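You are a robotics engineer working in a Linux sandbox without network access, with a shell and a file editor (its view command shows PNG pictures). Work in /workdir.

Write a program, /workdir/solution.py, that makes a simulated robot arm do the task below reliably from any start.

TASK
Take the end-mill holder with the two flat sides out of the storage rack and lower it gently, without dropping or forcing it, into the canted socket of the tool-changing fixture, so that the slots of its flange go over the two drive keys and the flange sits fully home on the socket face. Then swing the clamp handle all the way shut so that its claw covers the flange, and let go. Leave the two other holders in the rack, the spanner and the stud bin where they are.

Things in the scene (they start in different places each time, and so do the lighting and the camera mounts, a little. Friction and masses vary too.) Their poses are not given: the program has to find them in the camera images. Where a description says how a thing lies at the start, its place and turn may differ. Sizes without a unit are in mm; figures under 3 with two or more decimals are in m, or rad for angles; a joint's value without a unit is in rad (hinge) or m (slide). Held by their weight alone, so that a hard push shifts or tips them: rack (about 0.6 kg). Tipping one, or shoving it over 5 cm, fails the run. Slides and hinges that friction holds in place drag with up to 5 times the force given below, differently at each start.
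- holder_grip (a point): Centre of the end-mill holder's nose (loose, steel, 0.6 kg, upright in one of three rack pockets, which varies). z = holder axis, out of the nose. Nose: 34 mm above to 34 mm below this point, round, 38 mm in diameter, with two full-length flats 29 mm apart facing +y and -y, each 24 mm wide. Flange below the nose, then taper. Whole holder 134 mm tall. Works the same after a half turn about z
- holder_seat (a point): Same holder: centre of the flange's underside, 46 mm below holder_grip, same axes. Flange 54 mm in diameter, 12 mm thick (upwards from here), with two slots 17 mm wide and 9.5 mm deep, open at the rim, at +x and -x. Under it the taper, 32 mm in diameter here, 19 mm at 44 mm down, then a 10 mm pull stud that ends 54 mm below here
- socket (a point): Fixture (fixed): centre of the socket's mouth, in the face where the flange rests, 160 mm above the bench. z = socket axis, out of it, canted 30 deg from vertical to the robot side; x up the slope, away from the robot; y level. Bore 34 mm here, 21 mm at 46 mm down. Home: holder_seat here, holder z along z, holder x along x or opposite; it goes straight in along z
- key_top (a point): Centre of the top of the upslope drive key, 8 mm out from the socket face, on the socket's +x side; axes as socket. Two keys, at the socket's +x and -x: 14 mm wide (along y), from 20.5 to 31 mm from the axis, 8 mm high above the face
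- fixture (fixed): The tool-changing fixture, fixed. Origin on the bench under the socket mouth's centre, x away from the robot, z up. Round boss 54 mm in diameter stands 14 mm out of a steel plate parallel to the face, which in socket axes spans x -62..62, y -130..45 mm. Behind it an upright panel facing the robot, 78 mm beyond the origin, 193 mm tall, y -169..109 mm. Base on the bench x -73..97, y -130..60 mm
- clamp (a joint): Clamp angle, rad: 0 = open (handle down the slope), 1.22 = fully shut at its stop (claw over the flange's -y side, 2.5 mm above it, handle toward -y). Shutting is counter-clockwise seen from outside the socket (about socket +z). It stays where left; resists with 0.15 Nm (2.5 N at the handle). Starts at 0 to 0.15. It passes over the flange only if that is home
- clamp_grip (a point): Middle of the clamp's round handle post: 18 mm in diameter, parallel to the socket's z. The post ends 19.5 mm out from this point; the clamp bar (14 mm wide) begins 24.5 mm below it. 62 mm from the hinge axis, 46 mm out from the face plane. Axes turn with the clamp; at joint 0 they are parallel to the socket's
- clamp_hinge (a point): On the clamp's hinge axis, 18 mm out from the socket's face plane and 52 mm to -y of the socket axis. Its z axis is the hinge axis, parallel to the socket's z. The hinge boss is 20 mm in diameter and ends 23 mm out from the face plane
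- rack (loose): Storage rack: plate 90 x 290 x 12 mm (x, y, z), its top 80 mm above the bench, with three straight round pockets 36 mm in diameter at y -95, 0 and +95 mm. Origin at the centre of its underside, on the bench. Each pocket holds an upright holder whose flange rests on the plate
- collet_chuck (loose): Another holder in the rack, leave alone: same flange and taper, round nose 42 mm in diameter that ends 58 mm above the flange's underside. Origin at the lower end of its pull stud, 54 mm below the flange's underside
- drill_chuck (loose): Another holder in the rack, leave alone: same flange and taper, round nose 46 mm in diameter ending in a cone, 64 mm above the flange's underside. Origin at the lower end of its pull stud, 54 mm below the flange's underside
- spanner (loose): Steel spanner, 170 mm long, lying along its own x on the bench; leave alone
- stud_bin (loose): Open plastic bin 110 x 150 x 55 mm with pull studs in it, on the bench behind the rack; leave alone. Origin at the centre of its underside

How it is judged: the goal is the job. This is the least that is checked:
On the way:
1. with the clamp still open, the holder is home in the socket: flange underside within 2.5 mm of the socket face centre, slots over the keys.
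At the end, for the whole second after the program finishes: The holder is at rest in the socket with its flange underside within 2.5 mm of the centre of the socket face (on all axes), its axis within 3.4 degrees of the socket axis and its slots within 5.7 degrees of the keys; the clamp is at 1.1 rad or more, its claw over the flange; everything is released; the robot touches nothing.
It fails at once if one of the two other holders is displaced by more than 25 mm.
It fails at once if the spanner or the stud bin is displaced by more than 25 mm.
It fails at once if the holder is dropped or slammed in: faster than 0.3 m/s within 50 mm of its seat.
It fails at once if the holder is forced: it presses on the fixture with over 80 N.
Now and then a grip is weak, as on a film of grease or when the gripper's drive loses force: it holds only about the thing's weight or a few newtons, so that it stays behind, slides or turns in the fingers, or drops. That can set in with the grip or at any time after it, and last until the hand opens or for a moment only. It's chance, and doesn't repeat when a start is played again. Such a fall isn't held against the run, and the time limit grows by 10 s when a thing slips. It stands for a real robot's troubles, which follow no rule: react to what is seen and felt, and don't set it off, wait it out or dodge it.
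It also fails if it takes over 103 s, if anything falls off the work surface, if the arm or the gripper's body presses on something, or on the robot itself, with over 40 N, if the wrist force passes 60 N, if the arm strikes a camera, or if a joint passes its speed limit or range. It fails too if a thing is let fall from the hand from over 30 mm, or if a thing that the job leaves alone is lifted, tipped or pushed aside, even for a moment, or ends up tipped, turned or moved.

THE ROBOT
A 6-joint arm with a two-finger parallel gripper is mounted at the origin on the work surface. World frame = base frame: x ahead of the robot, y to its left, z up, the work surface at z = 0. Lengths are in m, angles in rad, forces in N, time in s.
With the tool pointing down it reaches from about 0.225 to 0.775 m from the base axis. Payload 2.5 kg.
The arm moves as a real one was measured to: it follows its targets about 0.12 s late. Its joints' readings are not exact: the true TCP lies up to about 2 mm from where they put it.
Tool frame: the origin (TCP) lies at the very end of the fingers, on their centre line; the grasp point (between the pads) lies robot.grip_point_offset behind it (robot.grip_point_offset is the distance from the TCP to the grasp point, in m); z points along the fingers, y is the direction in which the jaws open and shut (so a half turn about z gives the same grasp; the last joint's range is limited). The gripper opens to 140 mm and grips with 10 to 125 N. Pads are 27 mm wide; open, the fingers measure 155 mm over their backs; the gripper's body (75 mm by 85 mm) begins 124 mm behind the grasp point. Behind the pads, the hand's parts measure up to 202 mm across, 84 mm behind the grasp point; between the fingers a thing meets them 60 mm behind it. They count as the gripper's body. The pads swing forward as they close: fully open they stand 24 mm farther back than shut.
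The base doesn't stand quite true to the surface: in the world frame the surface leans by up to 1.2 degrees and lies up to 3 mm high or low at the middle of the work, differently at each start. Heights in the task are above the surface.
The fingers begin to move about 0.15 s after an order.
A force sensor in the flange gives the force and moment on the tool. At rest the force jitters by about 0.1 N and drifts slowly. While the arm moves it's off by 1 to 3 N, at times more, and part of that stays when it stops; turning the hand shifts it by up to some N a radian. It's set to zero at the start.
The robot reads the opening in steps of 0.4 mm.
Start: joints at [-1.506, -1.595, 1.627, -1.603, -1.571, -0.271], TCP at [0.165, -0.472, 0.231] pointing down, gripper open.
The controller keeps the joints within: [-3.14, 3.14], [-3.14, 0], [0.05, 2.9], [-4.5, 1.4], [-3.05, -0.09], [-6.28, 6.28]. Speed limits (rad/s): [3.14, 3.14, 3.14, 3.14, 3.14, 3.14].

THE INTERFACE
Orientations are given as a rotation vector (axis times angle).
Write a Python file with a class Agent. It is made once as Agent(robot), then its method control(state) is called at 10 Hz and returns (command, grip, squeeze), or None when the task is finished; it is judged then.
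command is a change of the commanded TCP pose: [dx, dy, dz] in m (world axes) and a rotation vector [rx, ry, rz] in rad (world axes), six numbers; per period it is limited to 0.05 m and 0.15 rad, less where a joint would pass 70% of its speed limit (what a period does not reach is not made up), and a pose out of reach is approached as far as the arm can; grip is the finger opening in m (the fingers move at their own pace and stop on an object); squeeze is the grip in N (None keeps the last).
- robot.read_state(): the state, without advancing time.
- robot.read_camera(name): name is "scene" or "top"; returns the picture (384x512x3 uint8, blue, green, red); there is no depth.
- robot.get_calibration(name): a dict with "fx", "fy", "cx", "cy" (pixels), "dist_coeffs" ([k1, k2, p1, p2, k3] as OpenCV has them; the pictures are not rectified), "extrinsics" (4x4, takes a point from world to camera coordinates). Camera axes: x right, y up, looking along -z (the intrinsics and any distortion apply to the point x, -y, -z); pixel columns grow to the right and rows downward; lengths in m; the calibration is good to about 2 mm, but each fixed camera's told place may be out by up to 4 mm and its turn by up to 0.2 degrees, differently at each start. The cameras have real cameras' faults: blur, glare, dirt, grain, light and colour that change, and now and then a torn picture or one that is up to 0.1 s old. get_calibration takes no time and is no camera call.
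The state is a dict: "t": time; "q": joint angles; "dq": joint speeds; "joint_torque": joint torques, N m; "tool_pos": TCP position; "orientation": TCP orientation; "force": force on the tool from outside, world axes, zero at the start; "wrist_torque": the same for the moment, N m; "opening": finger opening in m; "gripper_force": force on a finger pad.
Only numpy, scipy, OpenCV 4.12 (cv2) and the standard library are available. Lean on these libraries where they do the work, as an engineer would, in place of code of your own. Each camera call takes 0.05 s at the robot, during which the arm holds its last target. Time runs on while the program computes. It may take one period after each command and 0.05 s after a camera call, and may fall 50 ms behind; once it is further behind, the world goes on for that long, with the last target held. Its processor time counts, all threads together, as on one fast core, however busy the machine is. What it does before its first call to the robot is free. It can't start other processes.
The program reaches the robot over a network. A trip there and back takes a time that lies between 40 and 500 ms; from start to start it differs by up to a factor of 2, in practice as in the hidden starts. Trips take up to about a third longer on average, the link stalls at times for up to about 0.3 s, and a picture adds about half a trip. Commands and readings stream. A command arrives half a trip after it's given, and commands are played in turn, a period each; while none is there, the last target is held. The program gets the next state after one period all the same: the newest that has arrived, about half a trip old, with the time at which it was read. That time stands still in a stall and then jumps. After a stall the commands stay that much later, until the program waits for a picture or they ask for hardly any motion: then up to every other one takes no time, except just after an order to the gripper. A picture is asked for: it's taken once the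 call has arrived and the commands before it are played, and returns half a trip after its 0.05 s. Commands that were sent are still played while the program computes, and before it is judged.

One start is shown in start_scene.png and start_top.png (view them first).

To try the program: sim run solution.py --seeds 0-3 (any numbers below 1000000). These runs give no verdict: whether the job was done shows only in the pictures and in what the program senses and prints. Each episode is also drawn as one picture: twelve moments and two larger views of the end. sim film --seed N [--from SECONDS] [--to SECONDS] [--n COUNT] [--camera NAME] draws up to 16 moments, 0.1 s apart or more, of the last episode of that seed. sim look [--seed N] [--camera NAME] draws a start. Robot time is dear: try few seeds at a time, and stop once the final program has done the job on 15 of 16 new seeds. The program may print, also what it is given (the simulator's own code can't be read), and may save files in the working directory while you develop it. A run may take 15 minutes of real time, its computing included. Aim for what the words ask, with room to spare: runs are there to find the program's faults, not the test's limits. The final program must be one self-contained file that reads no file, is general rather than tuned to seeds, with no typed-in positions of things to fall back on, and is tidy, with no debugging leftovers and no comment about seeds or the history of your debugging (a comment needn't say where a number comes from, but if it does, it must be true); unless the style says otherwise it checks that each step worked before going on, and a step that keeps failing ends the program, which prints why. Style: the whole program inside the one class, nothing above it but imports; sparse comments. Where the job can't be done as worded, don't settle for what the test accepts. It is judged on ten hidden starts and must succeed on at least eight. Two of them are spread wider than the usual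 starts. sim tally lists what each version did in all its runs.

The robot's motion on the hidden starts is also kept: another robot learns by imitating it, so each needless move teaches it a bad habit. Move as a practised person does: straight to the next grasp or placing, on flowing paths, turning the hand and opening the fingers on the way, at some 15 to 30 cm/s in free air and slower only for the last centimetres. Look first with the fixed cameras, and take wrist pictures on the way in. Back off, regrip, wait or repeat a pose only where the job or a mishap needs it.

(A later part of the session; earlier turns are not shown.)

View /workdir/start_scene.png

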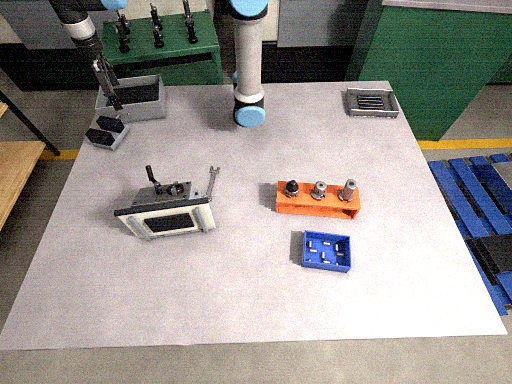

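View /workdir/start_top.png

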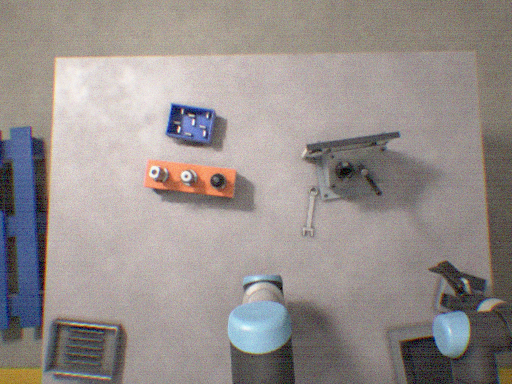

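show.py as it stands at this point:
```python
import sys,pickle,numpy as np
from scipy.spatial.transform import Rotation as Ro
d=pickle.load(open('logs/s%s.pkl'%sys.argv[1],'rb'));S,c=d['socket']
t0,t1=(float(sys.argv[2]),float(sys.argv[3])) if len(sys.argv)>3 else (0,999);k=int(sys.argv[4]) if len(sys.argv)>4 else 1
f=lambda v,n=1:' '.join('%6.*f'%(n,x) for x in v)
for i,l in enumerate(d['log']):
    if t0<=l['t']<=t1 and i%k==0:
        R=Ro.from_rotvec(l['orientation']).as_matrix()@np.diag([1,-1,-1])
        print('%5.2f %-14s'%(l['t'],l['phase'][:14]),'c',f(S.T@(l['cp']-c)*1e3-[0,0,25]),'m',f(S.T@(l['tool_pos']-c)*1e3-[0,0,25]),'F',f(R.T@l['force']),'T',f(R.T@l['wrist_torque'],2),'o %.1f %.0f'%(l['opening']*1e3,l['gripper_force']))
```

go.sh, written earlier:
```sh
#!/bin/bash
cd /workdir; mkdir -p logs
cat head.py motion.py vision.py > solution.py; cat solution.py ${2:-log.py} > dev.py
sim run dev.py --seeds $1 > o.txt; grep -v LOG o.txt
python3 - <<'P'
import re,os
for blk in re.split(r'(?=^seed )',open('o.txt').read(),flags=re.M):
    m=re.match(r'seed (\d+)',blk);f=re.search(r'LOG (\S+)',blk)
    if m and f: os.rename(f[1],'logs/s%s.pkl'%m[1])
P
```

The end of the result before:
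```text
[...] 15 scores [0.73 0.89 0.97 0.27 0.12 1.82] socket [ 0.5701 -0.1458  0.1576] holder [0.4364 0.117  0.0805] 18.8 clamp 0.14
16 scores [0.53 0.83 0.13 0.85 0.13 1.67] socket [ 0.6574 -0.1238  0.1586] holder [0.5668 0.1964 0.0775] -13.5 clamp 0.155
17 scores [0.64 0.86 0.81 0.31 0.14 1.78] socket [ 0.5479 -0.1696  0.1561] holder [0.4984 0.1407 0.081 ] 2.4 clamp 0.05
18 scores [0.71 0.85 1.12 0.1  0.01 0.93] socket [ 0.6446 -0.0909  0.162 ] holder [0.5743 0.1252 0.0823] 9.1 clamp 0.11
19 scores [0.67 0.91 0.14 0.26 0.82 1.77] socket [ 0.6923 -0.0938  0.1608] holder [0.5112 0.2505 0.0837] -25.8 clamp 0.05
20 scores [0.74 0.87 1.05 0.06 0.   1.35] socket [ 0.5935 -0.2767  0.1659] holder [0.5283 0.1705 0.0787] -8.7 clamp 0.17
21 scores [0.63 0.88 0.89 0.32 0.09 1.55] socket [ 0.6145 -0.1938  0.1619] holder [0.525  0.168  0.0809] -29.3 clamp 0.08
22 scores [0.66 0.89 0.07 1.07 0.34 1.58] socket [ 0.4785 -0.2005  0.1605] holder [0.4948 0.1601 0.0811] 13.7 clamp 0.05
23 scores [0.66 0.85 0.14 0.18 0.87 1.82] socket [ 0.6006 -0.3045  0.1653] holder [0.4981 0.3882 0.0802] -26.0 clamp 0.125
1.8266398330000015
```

```bash
cd /workdir; ./go.sh 0-1; python3 show.py 0; ls pics
```

```text
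seed 0: ran (32.16 s, 2.02 s of it while the program computed)
  peaks (forces smoothed over 0.04 s; joint_speed as a share of its limit): {'wrist_N': 39.67, 'joint_speed': 0.61}
  printed:
    scores [0.66 0.78 0.7  0.2  0.18 1.79] socket [ 0.5876 -0.0951  0.1618] holder [0.5336 0.1408 0.0852] -30.7 clamp 0.11
seed 1: ran (34.54 s, 2.0 s of it while the program computed)
  peaks (forces smoothed over 0.04 s; joint_speed as a share of its limit): {'wrist_N': 15.33, 'joint_speed': 0.66}
  printed:
    scores [0.49 0.82 0.21 0.87 0.33 1.55] socket [ 0.4993 -0.1382  0.1604] holder [0.4491 0.2033 0.0821] -18.3 clamp 0.125
seed 0 drawn, picture: /workdir/pics/film_26_0.png
seed 1 drawn, picture: /workdir/pics/film_26_1.png
2 run
 0.00 reach          c -239.0 -464.1  198.9 m -239.8 -466.8  199.2 F    0.0    0.0    0.0 T   0.00  -0.00   0.00 o 139.9 0
 3.73 reach          c -237.6 -459.3  198.3 m -239.8 -466.8  199.2 F   -0.1    0.2   -0.2 T   0.00  -0.00   0.00 o 139.9 0
 3.83 reach          c -235.0 -450.1  197.3 m -239.8 -466.8  199.2 F   -0.1   -0.1   -0.1 T  -0.00  -0.00   0.01 o 139.9 0
 3.92 reach          c -231.2 -437.1  195.8 m -239.8 -466.8  199.2 F    0.0   -0.0   -0.3 T  -0.01  -0.02  -0.01 o 139.9 0
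 4.03 reach          c -226.3 -420.4  193.8 m -239.4 -465.5  199.0 F   -0.5   -0.3   -0.1 T  -0.04  -0.01   0.01 o 139.9 0
 4.09 reach          c -220.4 -400.1  191.5 m -238.8 -463.4  198.7 F   -0.2   -0.3   -0.6 T  -0.03  -0.02   0.00 o 126.1 0
 4.23 reach          c -213.4 -375.9  188.7 m -236.5 -455.2  197.8 F    1.3   -0.9   -0.2 T  -0.09  -0.07   0.00 o 90.6 0
 4.32 reach          c -205.8 -349.6  185.6 m -234.0 -446.8  196.8 F   -0.1   -0.8   -0.7 T  -0.08  -0.04   0.00 o 69.8 0
 4.43 reach          c -198.1 -323.3  182.6 m -229.1 -430.5  194.9 F   -0.2   -1.1   -0.2 T  -0.08  -0.05   0.00 o 60.1 0
 4.53 reach          c -190.5 -297.0  179.6 m -224.4 -414.2  193.0 F   -1.3    1.2   -0.4 T   0.14   0.11  -0.00 o 60.1 0
 4.63 reach          c -182.8 -270.6  176.5 m -218.7 -395.1  190.8 F    0.2   -0.5   -0.6 T  -0.11  -0.07   0.00 o 60.1 0
 4.70 reach          c -175.2 -244.3  173.5 m -214.4 -380.3  189.0 F    0.8   -1.5    0.3 T  -0.07  -0.04   0.01 o 60.1 0
 4.83 reach          c -167.5 -217.9  170.4 m -205.8 -351.3  185.7 F    0.2   -0.7   -1.0 T  -0.07  -0.03  -0.00 o 60.1 0
 4.92 reach          c -159.9 -191.6  167.4 m -198.6 -326.7  182.8 F   -0.5   -0.3    0.1 T  -0.03   0.01   0.01 o 60.1 0
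 5.03 reach          c -152.2 -165.3  164.3 m -190.4 -298.5  179.5 F    0.4   -0.3   -0.5 T  -0.01  -0.00  -0.00 o 60.1 0
 5.13 reach          c -144.6 -138.9  161.3 m -182.7 -272.2  176.5 F   -0.7   -2.3   -1.5 T  -0.02   0.01   0.00 o 60.1 0
 5.21 reach          c -136.9 -112.6  158.2 m -177.0 -252.5  174.2 F    0.4   -1.4   -0.7 T  -0.05   0.02   0.01 o 60.1 0
 5.33 reach          c -129.3  -86.2  155.2 m -168.0 -221.8  170.6 F   -1.1   -1.5   -1.4 T  -0.06   0.04   0.01 o 60.1 0
 5.43 reach          c -121.6  -59.9  152.2 m -159.7 -193.3  167.3 F   -0.5   -1.5   -0.5 T  -0.05  -0.00  -0.00 o 60.1 0
 5.53 reach          c -114.0  -33.6  149.1 m -152.8 -169.2  164.5 F   -0.7   -1.8    0.9 T  -0.05   0.02   0.00 o 60.1 0
 5.61 reach          c -106.3   -7.2  146.1 m -146.4 -147.3  162.0 F   -1.5   -1.2    0.1 T  -0.06   0.04   0.01 o 60.1 0
 5.72 reach          c  -98.7   19.1  143.0 m -138.1 -118.8  158.7 F   -0.0   -1.9    0.6 T  -0.05   0.03   0.01 o 60.1 0
 5.79 reach          c  -91.0   45.5  140.0 m -132.4  -99.0  156.4 F   -0.4   -2.1    0.4 T  -0.06   0.05   0.01 o 60.1 0
 5.93 reach          c  -83.4   71.8  136.9 m -121.6  -61.8  152.1 F   -1.2   -0.7    0.7 T  -0.07   0.04   0.01 o 60.1 0
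 6.03 reach          c  -75.7   98.1  133.9 m -113.9  -35.5  149.1 F   -1.4   -1.7    0.2 T  -0.07   0.04   0.01 o 60.1 0
 6.13 reach          c  -68.1  124.5  130.9 m -106.3   -9.2  146.1 F   -2.2   -3.1   -0.1 T  -0.10   0.05   0.01 o 60.1 0
 6.22 reach          c  -60.7  150.8  127.3 m  -99.3   14.9  143.3 F   -2.0   -3.9   -0.0 T  -0.11   0.07   0.01 o 60.1 0
 6.33 reach          c  -56.4  176.6  118.9 m  -91.0   43.5  140.1 F   -2.2   -3.2    0.7 T  -0.08   0.05   0.01 o 60.1 0
 6.43 reach          c  -57.9  197.8  103.0 m  -83.3   69.8  137.1 F   -2.6   -2.7   -0.7 T  -0.09   0.05   0.01 o 60.1 0
 6.52 reach          c  -65.2  209.7   83.1 m  -76.9   91.7  134.6 F   -2.8   -3.7   -0.9 T  -0.08   0.07   0.01 o 60.1 0
 6.63 reach          c  -74.8  214.2   63.7 m  -68.0  122.5  130.9 F   -2.6   -2.4   -0.1 T  -0.09   0.07   0.02 o 60.1 0
 6.73 reach          c  -84.5  214.9   46.5 m  -61.1  148.7  126.4 F   -2.3   -3.1    0.8 T  -0.10   0.07   0.01 o 60.1 0
 6.83 reach          c  -93.3  214.9   31.3 m  -57.4  171.8  118.6 F   -1.5   -1.4    1.3 T  -0.01   0.08   0.01 o 60.1 0
 6.93 reach          c -100.8  214.9   18.2 m  -58.8  194.2  102.6 F   -2.7   -1.2    1.5 T   0.04   0.09   0.01 o 60.1 0
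 7.02 reach          c -107.3  214.9    7.1 m  -63.9  205.3   87.1 F   -2.6   -1.3    0.7 T   0.07   0.09   0.02 o 60.1 0
 7.12 reach          c -112.5  214.9   -2.0 m  -73.5  212.4   66.6 F   -3.3   -1.5    1.2 T   0.02   0.09   0.02 o 60.1 0
 7.22 reach          c -116.5  214.9   -9.0 m  -82.9  214.4   49.2 F   -2.5   -1.8   -0.2 T  -0.06   0.07   0.01 o 60.1 0
 7.33 reach          c -119.5  214.9  -14.1 m  -92.4  214.8   32.6 F   -2.3   -2.2   -0.4 T  -0.08   0.08   0.02 o 60.1 0
 7.42 reach          c -120.7  214.9  -16.2 m  -98.9  214.9   21.5 F   -3.3   -2.6   -0.1 T  -0.10   0.08   0.02 o 60.1 0
 7.53 reach          c -121.8  214.9  -18.2 m -106.1  214.9    9.1 F   -2.5   -1.5   -0.1 T  -0.07   0.07   0.02 o 60.1 0
 7.62 close          c -121.8  214.9  -18.2 m -111.5  214.9   -0.2 F   -2.8   -2.0   -1.1 T  -0.07   0.08   0.02 o 60.1 0
 7.73 close          c -121.8  214.9  -18.2 m -116.1  214.8   -8.1 F   -3.1   -1.5   -0.3 T  -0.07   0.08   0.02 o 60.1 0
 7.83 close          c -121.8  214.9  -18.2 m -119.0  214.8  -13.0 F   -2.7   -2.0    0.2 T  -0.08   0.07   0.02 o 60.1 0
 7.92 close          c -121.8  214.9  -18.2 m -120.4  214.9  -15.7 F   -2.6   -1.7    0.1 T  -0.09   0.07   0.02 o 60.1 0
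 8.03 close          c -121.8  214.9  -18.2 m -121.6  214.8  -17.6 F   -2.5   -2.3   -0.0 T  -0.08   0.08   0.02 o 60.1 0
 8.13 close          c -121.8  214.9  -18.2 m -121.8  214.8  -18.1 F   -2.3   -1.8   -0.1 T  -0.07   0.08   0.02 o 48.1 0
 8.22 close          c -121.8  214.9  -18.2 m -121.7  215.0  -18.1 F   -2.9   -9.0   14.4 T  -1.75   0.48   0.13 o 28.3 40
 8.28 close          c -121.8  214.9  -18.2 m -121.6  215.0  -18.1 F   -2.6   -1.5    1.9 T   0.24   0.14   0.02 o 28.3 40
 8.43 close          c -121.8  214.9  -18.2 m -121.6  215.0  -18.1 F   -2.7   -1.7    2.3 T   0.21   0.13   0.01 o 28.3 40
 8.53 close          c -121.8  214.9  -18.2 m -121.6  215.0  -18.1 F   -2.8   -1.7    2.3 T   0.21   0.13   0.02 o 28.3 40
 8.62 close          c -121.8  214.9  -18.2 m -121.6  215.0  -18.1 F   -2.6   -1.6    2.2 T   0.21   0.13   0.02 o 28.3 40
 8.72 close          c -121.8  214.9  -18.2 m -121.6  215.0  -18.0 F   -2.6   -1.6    2.3 T   0.21   0.13   0.02 o 28.3 40
 8.83 close          c -121.8  214.9  -18.2 m -121.6  215.0  -18.1 F   -2.7   -1.7    2.3 T   0.21   0.13   0.02 o 28.3 40
 8.93 close          c -121.8  214.9  -18.2 m -121.6  215.0  -18.1 F   -2.8   -1.7    2.1 T   0.21   0.13   0.01 o 28.3 40
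 9.02 close          c -121.8  214.9  -18.2 m -121.6  215.0  -18.1 F   -2.7   -1.5    2.3 T   0.21   0.13   0.02 o 28.3 40
 9.13 close          c -121.8  214.9  -18.2 m -121.6  215.0  -18.1 F   -2.8   -1.6    2.3 T   0.20   0.13   0.02 o 28.3 40
 9.23 close          c -121.8  214.9  -18.2 m -121.6  215.0  -18.1 F   -2.7   -1.6    2.2 T   0.21   0.13   0.01 o 28.3 40
 9.30 close          c -121.8  214.9  -18.2 m -121.6  215.0  -18.1 F   -2.6   -1.6    2.3 T   0.21   0.13   0.01 o 28.3 40
 9.43 close          c -121.8  214.9  -18.2 m -121.6  215.0  -18.0 F   -2.5   -1.7    2.3 T   0.20   0.13   0.01 o 28.3 40
 9.50 close          c -121.8  214.9  -18.2 m -121.6  215.0  -18.1 F   -2.8   -1.7    2.1 T   0.20   0.13   0.01 o 28.3 40
 9.62 carry          c -120.7  214.9  -16.3 m -121.6  215.0  -18.1 F   -2.7   -1.4    2.5 T   0.21   0.13   0.01 o 28.3 40
 9.70 carry          c -117.9  214.9  -11.3 m -121.6  215.0  -18.1 F   -2.7   -1.7    2.4 T   0.21   0.13   0.02 o 28.3 40
 9.82 carry          c -113.0  214.9   -2.8 m -121.6  215.0  -18.1 F   -2.7   -1.5    2.1 T   0.20   0.13   0.02 o 28.3 40
 9.93 carry          c -106.1  214.9    9.1 m -121.6  215.0  -18.0 F   -2.4   -1.5    2.1 T   0.21   0.13   0.01 o 28.3 40
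10.03 carry          c  -97.3  214.9   24.4 m -121.7  214.9  -17.8 F   -2.8   -1.8   -6.0 T   0.05  -0.01   0.02 o 28.3 39
10.10 carry          c  -86.5  214.9   43.1 m -121.7  214.7  -16.9 F   -2.7   -1.8   -6.9 T  -0.08   0.10   0.02 o 28.3 39
10.23 carry          c  -73.7  214.9   65.2 m -118.4  214.7  -11.1 F   -3.1   -2.3   -7.6 T  -0.09   0.07   0.01 o 28.3 39
10.33 carry          c  -59.9  214.9   89.2 m -113.5  214.7   -2.8 F   -2.2   -2.0   -8.1 T  -0.08   0.08   0.02 o 28.3 39
10.40 carry          c  -46.0  214.8  113.2 m -109.3  214.7    4.5 F   -3.1   -1.7   -7.6 T  -0.06   0.08   0.02 o 28.3 39
10.53 carry          c  -32.1  210.2  136.6 m  -98.7  214.8   22.5 F   -2.5   -2.7   -7.3 T  -0.09   0.08   0.02 o 28.3 39
10.62 carry          c  -20.2  194.0  155.1 m  -88.1  214.8   40.6 F   -1.6   -2.3   -7.4 T  -0.08   0.07   0.02 o 28.3 39
10.73 carry          c  -13.6  168.5  163.2 m  -74.4  214.9   63.8 F   -1.7   -2.4   -7.6 T  -0.06   0.07   0.02 o 28.3 39
10.82 carry          c  -11.0  140.9  164.2 m  -61.8  214.8   85.1 F   -1.7   -3.3   -7.2 T  -0.07   0.05   0.02 o 28.3 39
10.93 carry          c   -8.9  113.3  164.3 m  -46.8  213.9  110.8 F   -2.0   -2.1   -7.7 T   0.01   0.25   0.02 o 28.3 39
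11.02 carry          c   -6.7   85.6  164.5 m  -35.5  209.5  129.9 F   -2.9   -0.4   -5.4 T   0.30   0.50   0.02 o 28.3 39
11.10 carry          c   -4.6   58.7  164.6 m  -25.4  198.8  146.0 F   -3.5   -1.1   -5.1 T   0.30   0.68   0.02 o 28.3 39
11.23 carry          c   -2.7   34.2  161.7 m  -14.8  169.1  160.1 F   -5.2   -0.8   -4.5 T  -0.05   0.88   0.03 o 28.3 39
11.32 carry          c   -1.1   14.6  151.5 m  -11.8  147.0  162.7 F   -5.1   -3.4   -5.8 T  -0.17   1.16   0.02 o 28.3 39
11.43 carry          c   -0.3    3.6  135.0 m   -9.1  114.9  163.6 F   -5.9   -2.8   -7.8 T  -0.18   1.50   0.03 o 28.3 39
11.52 carry          c   -0.0    0.2  117.7 m   -7.5   91.9  163.7 F   -6.9   -3.0   -6.9 T  -0.20   1.73   0.03 o 28.3 39
11.58 carry          c   -0.0   -0.0  102.4 m   -6.2   73.9  163.8 F   -7.8   -2.7   -5.6 T  -0.27   1.92   0.03 o 28.3 39
11.72 carry          c   -0.0   -0.0   89.5 m   -3.7   40.6  160.5 F   -7.0   -4.0   -4.3 T  -0.31   2.08   0.03 o 28.3 39
11.83 carry          c   -0.0   -0.0   78.9 m   -1.8   17.9  149.7 F   -8.1   -4.4   -4.7 T  -0.39   2.18   0.04 o 28.3 39
11.93 carry          c   -0.0   -0.0   70.6 m   -1.1    6.2  134.7 F   -6.3   -4.1   -5.9 T  -0.38   2.20   0.03 o 28.3 39
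12.03 carry          c    0.0   -0.0   64.7 m   -0.8    1.6  119.7 F   -7.6   -4.1   -6.4 T  -0.29   2.22   0.04 o 28.3 39
12.10 carry          c    0.0    0.0   61.7 m   -0.9    0.4  108.0 F   -7.8   -3.1   -6.4 T  -0.18   2.23   0.03 o 28.3 39
12.23 carry          c   -0.0   -0.0   60.0 m   -1.0    0.0   90.1 F   -7.4   -2.4   -5.4 T  -0.11   2.22   0.04 o 28.3 39
12.32 hover          c   -0.0   -0.0   60.0 m   -1.0    0.0   81.0 F   -7.5   -2.0   -6.4 T  -0.09   2.22   0.04 o 28.3 39
12.43 hover          c   -0.0   -0.0   60.0 m   -1.1    0.0   71.6 F   -7.9   -2.2   -6.4 T  -0.11   2.23   0.03 o 28.3 39
12.52 hover          c   -0.0   -0.0   60.0 m   -1.1    0.0   65.9 F   -7.7   -1.9   -6.6 T  -0.10   2.24   0.03 o 28.3 39
12.63 hover          c   -0.0   -0.0   60.0 m   -1.1    0.0   61.6 F   -7.7   -2.3   -5.4 T  -0.10   2.23   0.04 o 28.3 39
12.69 hover          c   -0.0   -0.0   60.0 m   -1.1    0.1   60.4 F   -7.7   -2.6   -6.0 T  -0.10   2.22   0.04 o 28.3 39
12.82 hover          c   -0.0   -0.0   60.0 m   -1.1    0.1   59.4 F   -7.3   -2.0   -5.8 T  -0.09   2.21   0.04 o 28.3 39
12.92 hover          c   -0.0   -0.0   60.0 m   -1.0    0.1   59.3 F   -7.4   -2.3   -5.7 T  -0.09   2.21   0.04 o 28.3 39
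13.03 hover          c   -0.0   -0.0   60.0 m   -1.0    0.1   59.3 F   -7.2   -2.4   -5.7 T  -0.09   2.21   0.03 o 28.3 39
13.12 hover          c   -0.0   -0.0   60.0 m   -1.0    0.0   59.3 F   -7.1   -2.3   -5.6 T  -0.10   2.21   0.03 o 28.3 39
13.21 hover          c   -0.0   -0.0   60.0 m   -1.0    0.1   59.3 F   -7.1   -2.2   -5.6 T  -0.09   2.21   0.03 o 28.3 39
13.33 ins            c   -0.0   -0.0   58.0 m   -1.0    0.0   59.3 F   -7.4   -2.2   -5.7 T  -0.09   2.21   0.03 o 28.3 39
13.42 ins            c   -0.0   -0.0   56.0 m   -1.0    0.0   59.3 F   -7.3   -2.3   -5.6 T  -0.09   2.21   0.03 o 28.3 39
13.53 ins            c   -0.0   -0.0   54.0 m   -1.0    0.1   59.3 F   -7.2   -2.2   -5.8 T  -0.09   2.21   0.04 o 28.3 39
13.62 ins            c   -0.0   -0.0   52.0 m   -1.0    0.0   59.3 F   -7.3   -2.4   -5.6 T  -0.10   2.21   0.03 o 28.3 39
13.70 ins            c   -0.0   -0.0   50.0 m   -1.0    0.0   59.2 F   -7.1   -2.3   -5.4 T  -0.09   2.21   0.03 o 28.3 39
13.82 ins            c   -0.0   -0.0   48.0 m   -0.9    0.0   57.5 F   -7.6   -2.4   -5.5 T  -0.10   2.22   0.04 o 28.3 39
13.93 ins            c   -0.0   -0.0   46.0 m   -1.0    0.0   55.4 F   -7.9   -2.5   -5.1 T  -0.10   2.23   0.04 o 28.3 39
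14.03 ins            c   -0.0   -0.0   44.0 m   -1.0    0.1   53.6 F   -7.9   -2.4   -5.5 T  -0.09   2.23   0.04 o 28.3 39
14.10 ins            c   -0.0   -0.0   42.0 m   -1.0    0.1   52.1 F   -7.6   -2.3   -4.8 T  -0.10   2.23   0.03 o 28.3 39
14.23 ins            c   -0.0   -0.0   40.0 m   -1.0    0.0   49.4 F   -7.8   -2.6   -5.1 T  -0.10   2.23   0.04 o 28.3 39
14.32 ins            c   -0.0   -0.0   38.0 m   -1.0    0.1   47.6 F   -7.6   -2.4   -5.7 T  -0.11   2.22   0.04 o 28.3 39
14.43 ins            c   -0.0   -0.0   36.0 m   -1.0    0.0   45.4 F   -7.6   -3.0   -6.1 T  -0.11   2.21   0.03 o 28.3 39
14.53 ins            c   -0.0   -0.0   34.0 m   -1.0    0.1   43.6 F   -7.4   -2.6   -5.1 T  -0.10   2.22   0.04 o 28.3 39
14.63 ins            c   -0.0   -0.0   33.0 m   -1.0    0.0   41.4 F   -7.6   -3.0   -6.0 T  -0.11   2.23   0.03 o 28.3 39
14.73 ins            c   -0.0   -0.0   32.0 m   -1.0    0.0   39.4 F   -7.6   -2.6   -5.6 T  -0.10   2.22   0.04 o 28.3 39
14.82 ins            c   -0.0   -0.0   31.0 m   -1.0    0.0   37.6 F   -7.6   -2.5   -5.4 T  -0.10   2.22   0.03 o 28.3 39
14.93 ins            c   -0.0   -0.0   30.0 m   -1.0    0.1   35.5 F   -7.5   -2.6   -5.9 T  -0.10   2.22   0.04 o 28.3 39
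14.99 ins            c   -0.0   -0.0   29.0 m   -1.0    0.1   34.4 F   -7.6   -2.4   -5.5 T  -0.10   2.23   0.04 o 28.3 39
15.10 ins            c   -0.0   -0.0   28.0 m   -1.0    0.1   32.8 F   -7.5   -2.3   -5.2 T  -0.10   2.22   0.04 o 28.3 39
15.23 ins            c   -0.0   -0.0   27.0 m   -1.0    0.0   31.4 F   -7.3   -3.0   -5.5 T  -0.11   2.22   0.04 o 28.3 39
< truncated lines 129-160 >
...   0.04 o 28.3 40
18.51 ins            c   -0.0   -0.0    4.8 m   -0.6    0.0    6.5 F   -5.0   -2.7   -4.6 T  -0.11   1.30   0.04 o 28.3 40
18.62 ins            c   -0.0   -0.0    4.4 m   -0.5    0.0    6.1 F   -5.3   -2.6   -5.0 T  -0.10   1.25   0.03 o 28.3 40
18.73 ins            c   -0.0   -0.0    4.0 m   -0.4    0.0    5.7 F   -5.0   -2.4   -4.5 T  -0.09   1.20   0.04 o 28.3 40
18.81 ins            c   -0.0   -0.0    3.6 m   -0.4    0.0    5.4 F   -4.7   -2.3   -4.5 T  -0.07   1.16   0.04 o 28.3 40
18.92 ins            c   -0.0   -0.0    3.2 m   -0.4    0.0    5.0 F   -4.5   -2.5   -4.8 T  -0.05   1.09   0.03 o 28.3 40
19.00 ins            c    0.0   -0.0    2.8 m   -0.4    0.1    4.6 F   -4.3   -3.0   -4.7 T  -0.05   1.04   0.03 o 28.3 40
19.13 ins            c    0.0   -0.0    2.4 m   -0.3    0.1    4.1 F   -3.8   -2.4   -4.7 T  -0.00   0.96   0.03 o 28.3 40
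19.23 ins            c    0.0   -0.0    2.0 m   -0.3    0.1    3.8 F   -3.8   -2.1   -4.4 T   0.03   0.92   0.04 o 28.3 40
19.31 ins            c    0.0   -0.0    1.6 m   -0.3    0.1    3.5 F   -4.1   -2.1   -4.5 T   0.04   0.88   0.04 o 28.3 40
19.38 ins            c    0.0   -0.0    1.2 m   -0.2    0.1    3.2 F   -4.4   -2.3   -4.6 T   0.04   0.84   0.04 o 28.3 40
19.50 ins            c    0.0   -0.0    0.8 m   -0.2    0.1    2.7 F   -3.8   -2.0   -4.3 T   0.09   0.77   0.04 o 28.3 40
19.62 ins            c    0.0   -0.0    0.4 m   -0.2    0.1    2.3 F   -3.2   -1.4   -4.3 T   0.13   0.69   0.03 o 28.3 40
19.73 ins            c    0.0   -0.0   -0.0 m   -0.1    0.1    1.9 F   -3.1   -1.5   -3.8 T   0.15   0.64   0.04 o 28.3 40
19.83 ins            c    0.1   -0.0   -0.4 m   -0.1    0.1    1.5 F   -3.1   -1.5   -3.9 T   0.18   0.58   0.03 o 28.3 40
19.88 ins            c    0.1   -0.0   -0.8 m   -0.1    0.1    1.3 F   -3.1   -1.5   -3.8 T   0.19   0.56   0.04 o 28.3 40
20.03 ins            c    0.1   -0.0   -1.2 m   -0.0    0.1    0.7 F   -2.7   -1.4   -3.7 T   0.23   0.48   0.04 o 28.3 40
20.12 ins            c    0.1   -0.0   -1.6 m    0.1    0.1    0.4 F   -3.2   -0.9   -0.1 T   0.32   0.67   0.02 o 28.3 40
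20.21 seated         c    0.1   -0.0   -1.6 m    0.2    0.2    0.3 F   -8.4   -0.5   10.9 T   0.39   2.32   0.03 o 28.3 41
20.32 seated         c    0.1   -0.0   -1.6 m    0.4    0.1    0.2 F  -11.9   -1.1   20.8 T   0.35   3.59   0.03 o 28.3 42
20.42 seated         c    0.1   -0.0   -1.6 m    0.7    0.1    0.2 F  -13.0   -1.7   26.9 T   0.31   4.00   0.04 o 28.3 43
20.53 seated         c    0.1   -0.0   -1.6 m    1.1    0.0    0.1 F  -13.9   -1.8   34.1 T   0.34   4.50   0.03 o 28.3 43
20.63 seated         c    0.1   -0.0   -1.6 m    1.4    0.0    0.1 F  -14.5   -2.0   37.4 T   0.38   4.73   0.03 o 28.3 44
20.73 seated         c    0.1   -0.0   -1.6 m    1.5    0.1    0.1 F  -14.6   -1.5   37.9 T   0.41   4.77   0.02 o 28.3 44
20.83 seated         c    0.1   -0.0   -1.6 m    1.5    0.1    0.1 F  -14.4   -1.8   38.3 T   0.44   4.78   0.03 o 28.3 44
20.92 seated         c    0.1   -0.0   -1.6 m    1.5    0.1    0.1 F  -14.7   -1.5   38.1 T   0.47   4.78   0.02 o 28.3 44
21.03 seated         c    0.1   -0.0   -1.6 m    1.5    0.1    0.1 F  -14.4   -1.6   37.9 T   0.47   4.78   0.02 o 28.3 44
21.09 seated         c    0.1   -0.0   -1.6 m    1.5    0.1    0.1 F  -14.4   -1.6   37.9 T   0.46   4.77   0.02 o 28.3 44
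21.23 open           c    0.1   -0.0   -1.6 m    1.4    0.1    0.1 F  -14.4   -1.5   37.9 T   0.47   4.77   0.02 o 28.3 44
21.31 open           c    0.1   -0.0   -1.6 m    1.5    0.1    0.1 F  -14.7   -1.7   37.8 T   0.47   4.77   0.02 o 28.3 44
21.43 open           c    0.1   -0.0   -1.6 m    1.5    0.1    0.1 F  -14.5   -1.5   37.9 T   0.47   4.77   0.02 o 28.3 44
21.52 open           c    0.1   -0.0   -1.6 m    1.5    0.1    0.1 F  -14.4   -1.7   38.2 T   0.47   4.78   0.03 o 28.3 44
21.63 open           c    0.1   -0.0   -1.6 m    1.5    0.1    0.1 F  -14.5   -1.7   37.8 T   0.47   4.77   0.02 o 28.3 44
21.70 open           c    0.1   -0.0   -1.6 m    1.2    0.1   -0.2 F   -4.4   -3.3   -0.8 T  -0.20   1.11   0.03 o 32.5 0
21.83 open           c    0.1   -0.0   -1.6 m    0.1   -0.0   -1.5 F   -3.9   -1.7    0.0 T  -0.08   1.10   0.04 o 45.1 0
21.93 open           c    0.1   -0.0   -1.6 m    0.1   -0.0   -1.6 F   -3.9   -1.9    0.2 T  -0.08   1.08   0.04 o 45.1 0
22.02 open           c    0.1   -0.0   -1.6 m    0.1   -0.0   -1.6 F   -3.8   -2.0    0.1 T  -0.07   1.09   0.04 o 45.1 0
22.13 open           c    0.1   -0.0   -1.6 m    0.1    0.0   -1.6 F   -3.9   -2.0    0.2 T  -0.08   1.09   0.03 o 45.1 0
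22.15 toclamp        c    0.1   -0.0    0.4 m    0.1   -0.0   -1.6 F   -4.2   -1.9    0.2 T  -0.08   1.09   0.03 o 45.1 0
22.15 toclamp        c    0.1   -0.0    6.3 m    0.1   -0.0   -1.6 F   -4.2   -1.9    0.2 T  -0.08   1.09   0.03 o 45.1 0
22.40 toclamp        c    0.1   -0.0   16.3 m    0.1   -0.0   -1.6 F   -4.0   -1.9    0.2 T  -0.08   1.09   0.04 o 45.1 0
22.53 toclamp        c    0.1   -0.0   30.2 m    0.1   -0.0   -1.6 F   -3.9   -1.9   -0.1 T  -0.08   1.10   0.04 o 45.1 0
22.63 toclamp        c   -0.4   -0.7   48.0 m    0.0   -0.0   -0.4 F   -4.3   -2.6   -0.7 T  -0.09   1.10   0.04 o 45.1 0
22.73 toclamp        c   -6.0   -8.7   67.1 m   -0.0   -0.0    3.0 F   -4.4   -2.8   -0.2 T  -0.11   1.12   0.04 o 45.1 0
22.82 toclamp        c  -18.6  -26.6   77.3 m   -0.1   -0.0    8.1 F   -4.5   -1.3   -1.2 T  -0.08   1.11   0.04 o 45.1 0
22.93 toclamp        c  -31.5  -45.1   78.6 m   -0.0   -0.0   18.7 F   -5.1   -1.5   -0.4 T  -0.10   1.11   0.04 o 45.1 0
22.99 toclamp        c  -42.9  -61.4   75.1 m   -0.0   -0.1   26.5 F   -5.1   -2.5   -0.7 T  -0.11   1.09   0.03 o 45.1 0
23.12 toclamp        c  -51.5  -73.6   65.7 m   -1.6   -2.8   48.9 F   -3.8   -1.5    0.3 T  -0.02   1.03   0.04 o 45.1 0
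23.21 toclamp        c  -55.2  -78.9   51.8 m   -6.3  -10.0   63.1 F   -3.4   -0.5    1.3 T   0.10   0.97   0.02 o 45.1 0
23.32 toclamp        c  -55.6  -79.5   38.8 m  -18.8  -28.2   75.1 F   -4.8   -1.7    0.7 T   0.08   1.09   0.04 o 45.1 0
23.41 toclamp        c  -55.6  -79.5   28.1 m  -29.1  -42.7   77.2 F   -5.2   -2.4    0.7 T   0.14   1.13   0.05 o 45.1 0
23.48 toclamp        c  -55.6  -79.5   19.7 m  -36.8  -53.7   76.0 F   -6.4   -2.9    0.5 T   0.20   1.17   0.07 o 45.1 0
23.62 toclamp        c  -55.6  -79.5   13.8 m  -49.9  -72.1   64.0 F   -6.3   -2.3    0.4 T   0.25   1.19   0.07 o 45.1 0
23.72 toclamp        c  -55.6  -79.5   10.2 m  -53.7  -77.4   52.5 F   -7.0   -2.4    0.8 T   0.25   1.18   0.06 o 45.1 0
23.80 toclamp        c  -55.6  -79.5    9.0 m  -55.0  -79.0   42.0 F   -6.2   -1.8   -0.6 T   0.30   1.14   0.06 o 45.1 0
23.91 close2         c  -55.6  -79.5    9.0 m  -55.5  -79.5   30.1 F   -6.3   -2.1   -0.4 T   0.33   1.11   0.06 o 45.1 0
24.03 close2         c  -55.6  -79.5    9.0 m  -55.6  -79.5   19.7 F   -6.6   -2.0   -0.4 T   0.31   1.07   0.05 o 45.1 0
24.06 close2         c  -55.6  -79.5    9.0 m  -55.6  -79.5   18.0 F   -7.0   -1.9   -1.0 T   0.30   1.10   0.07 o 45.1 0
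24.06 close2         c  -55.6  -79.5    9.0 m  -55.6  -79.5   18.0 F   -7.0   -1.9   -1.0 T   0.30   1.10   0.07 o 45.1 0
24.33 close2         c  -55.6  -79.5    9.0 m  -55.6  -79.4    9.4 F   -6.1   -2.8    0.1 T   0.29   1.08   0.06 o 45.1 0
24.43 close2         c  -55.6  -79.5    9.0 m  -55.6  -79.5    9.0 F   -6.0   -2.8    0.1 T   0.30   1.09   0.06 o 33.2 0
24.52 close2         c  -55.6  -79.5    9.0 m  -55.7  -79.2    9.0 F   -8.8    1.9    8.2 T   1.54   1.82   0.09 o 17.2 19
24.63 close2         c  -55.6  -79.5    9.0 m  -55.7  -79.2    9.0 F   -8.3    1.7    6.2 T   1.51   1.70   0.09 o 17.2 18
24.73 close2         c  -55.6  -79.5    9.0 m  -55.7  -79.2    9.1 F   -8.3    1.5    6.4 T   1.50   1.71   0.09 o 17.2 18
24.82 close2         c  -55.6  -79.5    9.0 m  -55.7  -79.2    9.1 F   -8.2    1.6    6.2 T   1.50   1.71   0.09 o 17.2 18
24.93 close2         c  -55.6  -79.5    9.0 m  -55.7  -79.2    9.1 F   -8.2    1.7    6.4 T   1.51   1.71   0.09 o 17.2 18
25.03 close2         c  -55.6  -79.5    9.0 m  -55.7  -79.2    9.1 F   -8.1    1.7    6.4 T   1.51   1.71   0.09 o 17.2 18
25.12 swing          c  -55.6  -79.5    9.0 m  -55.7  -79.2    9.1 F   -8.2    1.5    6.4 T   1.50   1.71   0.09 o 17.2 18
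25.23 swing          c  -54.3  -82.0    9.0 m  -55.7  -79.2    9.1 F   -8.2    1.4    6.3 T   1.51   1.71   0.09 o 17.2 18
25.33 swing          c  -52.8  -84.5    9.0 m  -55.7  -79.2    9.1 F   -8.3    1.7    6.2 T   1.50   1.71   0.09 o 17.2 18
25.43 swing          c  -51.2  -86.9    9.0 m  -55.7  -79.2    9.1 F   -8.1    1.6    6.4 T   1.51   1.70   0.09 o 17.2 18
25.53 swing          c  -49.6  -89.2    9.0 m  -55.7  -79.2    9.1 F   -8.2    1.7    6.6 T   1.50   1.70   0.09 o 17.2 18
25.59 swing          c  -47.8  -91.5    9.0 m  -55.6  -79.3    9.0 F   -8.4    3.1    7.4 T   1.99   1.86   0.06 o 17.2 19
25.73 swing          c  -45.9  -93.6    9.0 m  -54.7  -81.1    9.0 F  -11.3    7.4   12.8 T   3.25   2.46  -0.06 o 17.2 19
25.81 swing          c  -44.0  -95.7    9.0 m  -53.7  -83.1    8.9 F  -11.3    7.3   12.0 T   3.27   2.46  -0.07 o 17.2 19
25.92 swing          c  -41.9  -97.7    9.0 m  -52.1  -85.7    8.9 F  -10.8    7.6   11.0 T   3.27   2.37  -0.08 o 17.2 19
26.03 swing          c  -39.7  -99.6    9.0 m  -50.1  -88.6    8.9 F  -11.0    7.2   11.7 T   3.29   2.34  -0.07 o 17.2 19
26.12 swing          c  -37.5 -101.4    9.0 m  -48.5  -90.7    9.0 F  -11.0    6.9   11.3 T   3.29   2.33  -0.08 o 17.2 19
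26.23 swing          c  -35.2 -103.1    9.0 m  -46.5  -93.1    9.0 F  -11.9    7.7   11.3 T   3.31   2.30  -0.08 o 17.2 19
26.32 swing          c  -32.8 -104.6    9.0 m  -44.9  -94.9    9.0 F  -12.2    7.4   11.4 T   3.31   2.28  -0.08 o 17.2 19
26.43 swing          c  -30.3 -106.1    9.0 m  -42.7  -97.2    9.0 F  -12.2    6.9   11.3 T   3.30   2.24  -0.09 o 17.2 19
26.53 swing          c  -27.8 -107.4    9.0 m  -40.4  -99.3    9.0 F  -11.8    8.1   10.9 T   3.32   2.21  -0.09 o 17.2 19
26.63 swing          c  -25.2 -108.7    9.0 m  -38.2 -101.1    9.0 F  -12.2    8.4   11.3 T   3.31   2.20  -0.09 o 17.2 19
26.72 swing          c  -22.5 -109.8    9.0 m  -36.2 -102.6    9.0 F  -12.7    7.9   11.1 T   3.31   2.18  -0.10 o 17.2 19
26.81 swing          c  -19.8 -110.7    9.0 m  -34.1 -104.1    9.0 F  -13.1    8.1   11.0 T   3.29   2.15  -0.10 o 17.2 19
26.92 swing          c  -17.1 -111.6    9.0 m  -31.4 -105.8    9.0 F  -12.6    8.5   10.6 T   3.29   2.14  -0.11 o 17.2 19
26.92 swing          c  -14.3 -112.3    9.0 m  -31.4 -105.8    9.0 F  -12.6    8.5   10.6 T   3.29   2.14  -0.11 o 17.2 19
27.10 swing          c  -11.5 -112.9    9.0 m  -26.7 -108.4    9.0 F  -12.4    7.7    9.8 T   3.26   2.09  -0.12 o 17.2 19
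27.21 swing          c   -8.7 -113.4    9.0 m  -24.1 -109.5    9.1 F  -12.9    8.7   10.6 T   3.29   1.90  -0.11 o 17.2 19
27.33 swing          c   -5.8 -113.7    9.0 m  -22.9 -110.1    9.1 F  -12.4    8.9   10.7 T   3.28   1.89  -0.13 o 17.2 19
27.43 swing          c   -3.0 -113.9    9.0 m  -21.2 -110.8    9.0 F  -12.9    8.5   10.8 T   3.25   1.98  -0.14 o 17.2 19
27.52 swing          c   -0.1 -114.0    9.0 m  -18.9 -111.6    9.0 F  -12.6    8.3   10.0 T   3.24   2.03  -0.14 o 17.2 19
27.63 shut           c   -0.1 -114.0    9.0 m  -15.7 -112.5    9.0 F  -13.4    9.7   10.4 T   3.46   1.99  -0.10 o 17.2 19
27.69 shut           c   -0.1 -114.0    9.0 m  -14.1 -112.9    9.0 F  -13.8    9.6    9.3 T   3.44   1.99  -0.10 o 17.2 19
27.79 shut           c   -0.1 -114.0    9.0 m  -11.3 -113.6    9.1 F  -13.6    9.6   10.0 T   3.41   2.00  -0.11 o 17.2 19
27.88 shut           c   -0.1 -114.0    9.0 m   -8.9 -114.0    9.1 F  -14.4    9.6    9.5 T   3.39   2.01  -0.12 o 17.2 19
28.02 shut           c   -0.1 -114.0    9.0 m   -4.9 -114.6    9.1 F  -13.9    9.4    8.5 T   3.33   2.05  -0.13 o 17.2 19
28.12 shut           c   -0.1 -114.0    9.0 m   -1.9 -114.8    9.2 F  -13.5   10.2    9.3 T   3.52   1.91  -0.08 o 17.2 19
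28.22 shut           c   -0.1 -114.0    9.0 m   -0.9 -114.8    9.1 F  -14.1   10.9    9.8 T   3.50   1.90  -0.09 o 17.2 19
28.32 shut           c   -0.1 -114.0    9.0 m   -0.6 -114.8    9.1 F  -14.2   10.3    9.6 T   3.46   1.88  -0.09 o 17.2 19
28.42 shut           c   -0.1 -114.0    9.0 m   -0.6 -114.8    9.1 F  -13.8   10.4    9.8 T   3.44   1.83  -0.09 o 17.2 19
28.42 shut           c   -0.1 -114.0    9.0 m   -0.6 -114.8    9.1 F  -13.8   10.4    9.8 T   3.44   1.83  -0.09 o 17.2 19
28.42 shut           c   -0.1 -114.0    9.0 m   -0.6 -114.8    9.1 F  -13.8   10.4    9.8 T   3.44   1.83  -0.09 o 17.2 19
28.73 shut           c   -0.1 -114.0    9.0 m   -0.5 -114.8    9.2 F  -13.7   10.2    9.2 T   3.42   1.80  -0.10 o 17.2 19
28.83 shut           c   -0.1 -114.0    9.0 m   -0.5 -114.8    9.2 F  -13.7   10.1    9.2 T   3.43   1.80  -0.10 o 17.2 19
28.92 shut           c   -0.1 -114.0    9.0 m   -0.6 -114.8    9.1 F  -14.1   10.3    9.3 T   3.43   1.80  -0.10 o 17.2 19
28.98 shut           c   -0.1 -114.0    9.0 m   -0.6 -114.8    9.1 F  -13.6   10.3    9.3 T   3.42   1.81  -0.10 o 17.2 19
29.10 shut           c   -0.1 -114.0    9.0 m   -0.2 -114.2    9.1 F   -9.7    1.8    0.1 T   1.00   0.35   0.11 o 26.9 0
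29.23 shut           c   -0.1 -114.0    9.0 m   -0.1 -114.0    9.0 F  -10.3    2.5   -0.1 T   1.03   0.39   0.11 o 39.9 0
29.31 shut           c   -0.1 -114.0    9.0 m   -0.1 -114.0    9.0 F   -9.9    2.2    0.1 T   1.03   0.39   0.11 o 39.9 0
29.39 shut           c   -0.1 -114.0   10.8 m   -0.1 -114.0    9.0 F   -9.9    2.5   -0.3 T   1.03   0.39   0.10 o 39.9 0
29.50 shut           c   -0.1 -114.0   16.1 m   -0.1 -114.0    9.0 F   -9.8    2.2    0.1 T   1.04   0.38   0.10 o 39.9 0
29.63 shut           c   -0.1 -114.0   24.9 m   -0.1 -114.0    9.0 F  -10.1    2.3   -0.1 T   1.03   0.38   0.11 o 39.9 0
29.73 shut           c   -0.1 -114.0   37.2 m   -0.1 -114.0    9.0 F   -9.9    2.1    0.0 T   1.03   0.39   0.11 o 39.9 0
29.82 shut           c   -0.1 -114.0   50.9 m   -0.2 -114.0    9.4 F   -9.3    2.6   -0.1 T   1.04   0.37   0.10 o 39.9 0
29.93 shut           c   -0.1 -114.0   62.6 m   -0.2 -114.0   12.1 F   -9.4    2.3   -1.0 T   1.04   0.38   0.10 o 39.9 0
30.02 shut           c   -0.1 -114.0   72.1 m   -0.3 -114.0   17.2 F   -9.6    2.3   -1.2 T   1.03   0.38   0.10 o 39.9 0
30.13 shut           c   -0.1 -114.0   79.5 m   -0.2 -114.0   27.9 F   -9.3    2.2    0.2 T   1.02   0.35   0.10 o 39.9 0
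30.15 shut           c   -0.1 -114.0   84.8 m   -0.2 -114.0   29.8 F   -9.8    2.4   -0.2 T   1.02   0.36   0.10 o 39.9 0
30.31 shut           c   -0.1 -114.0   87.9 m    0.0 -114.1   49.8 F   -9.3    1.6   -0.5 T   1.01   0.37   0.11 o 39.9 0
30.41 shut           c   -0.1 -114.0   89.0 m    0.1 -114.1   61.3 F   -9.8    1.3   -0.5 T   1.02   0.37   0.10 o 39.9 0
30.53 shut           c   -0.1 -114.0   89.0 m    0.1 -114.1   70.8 F  -10.2    1.9   -0.1 T   1.04   0.39   0.11 o 39.9 0
a.png
b.png
c.png
film_26_0.png
film_26_1.png
look_1.png
```

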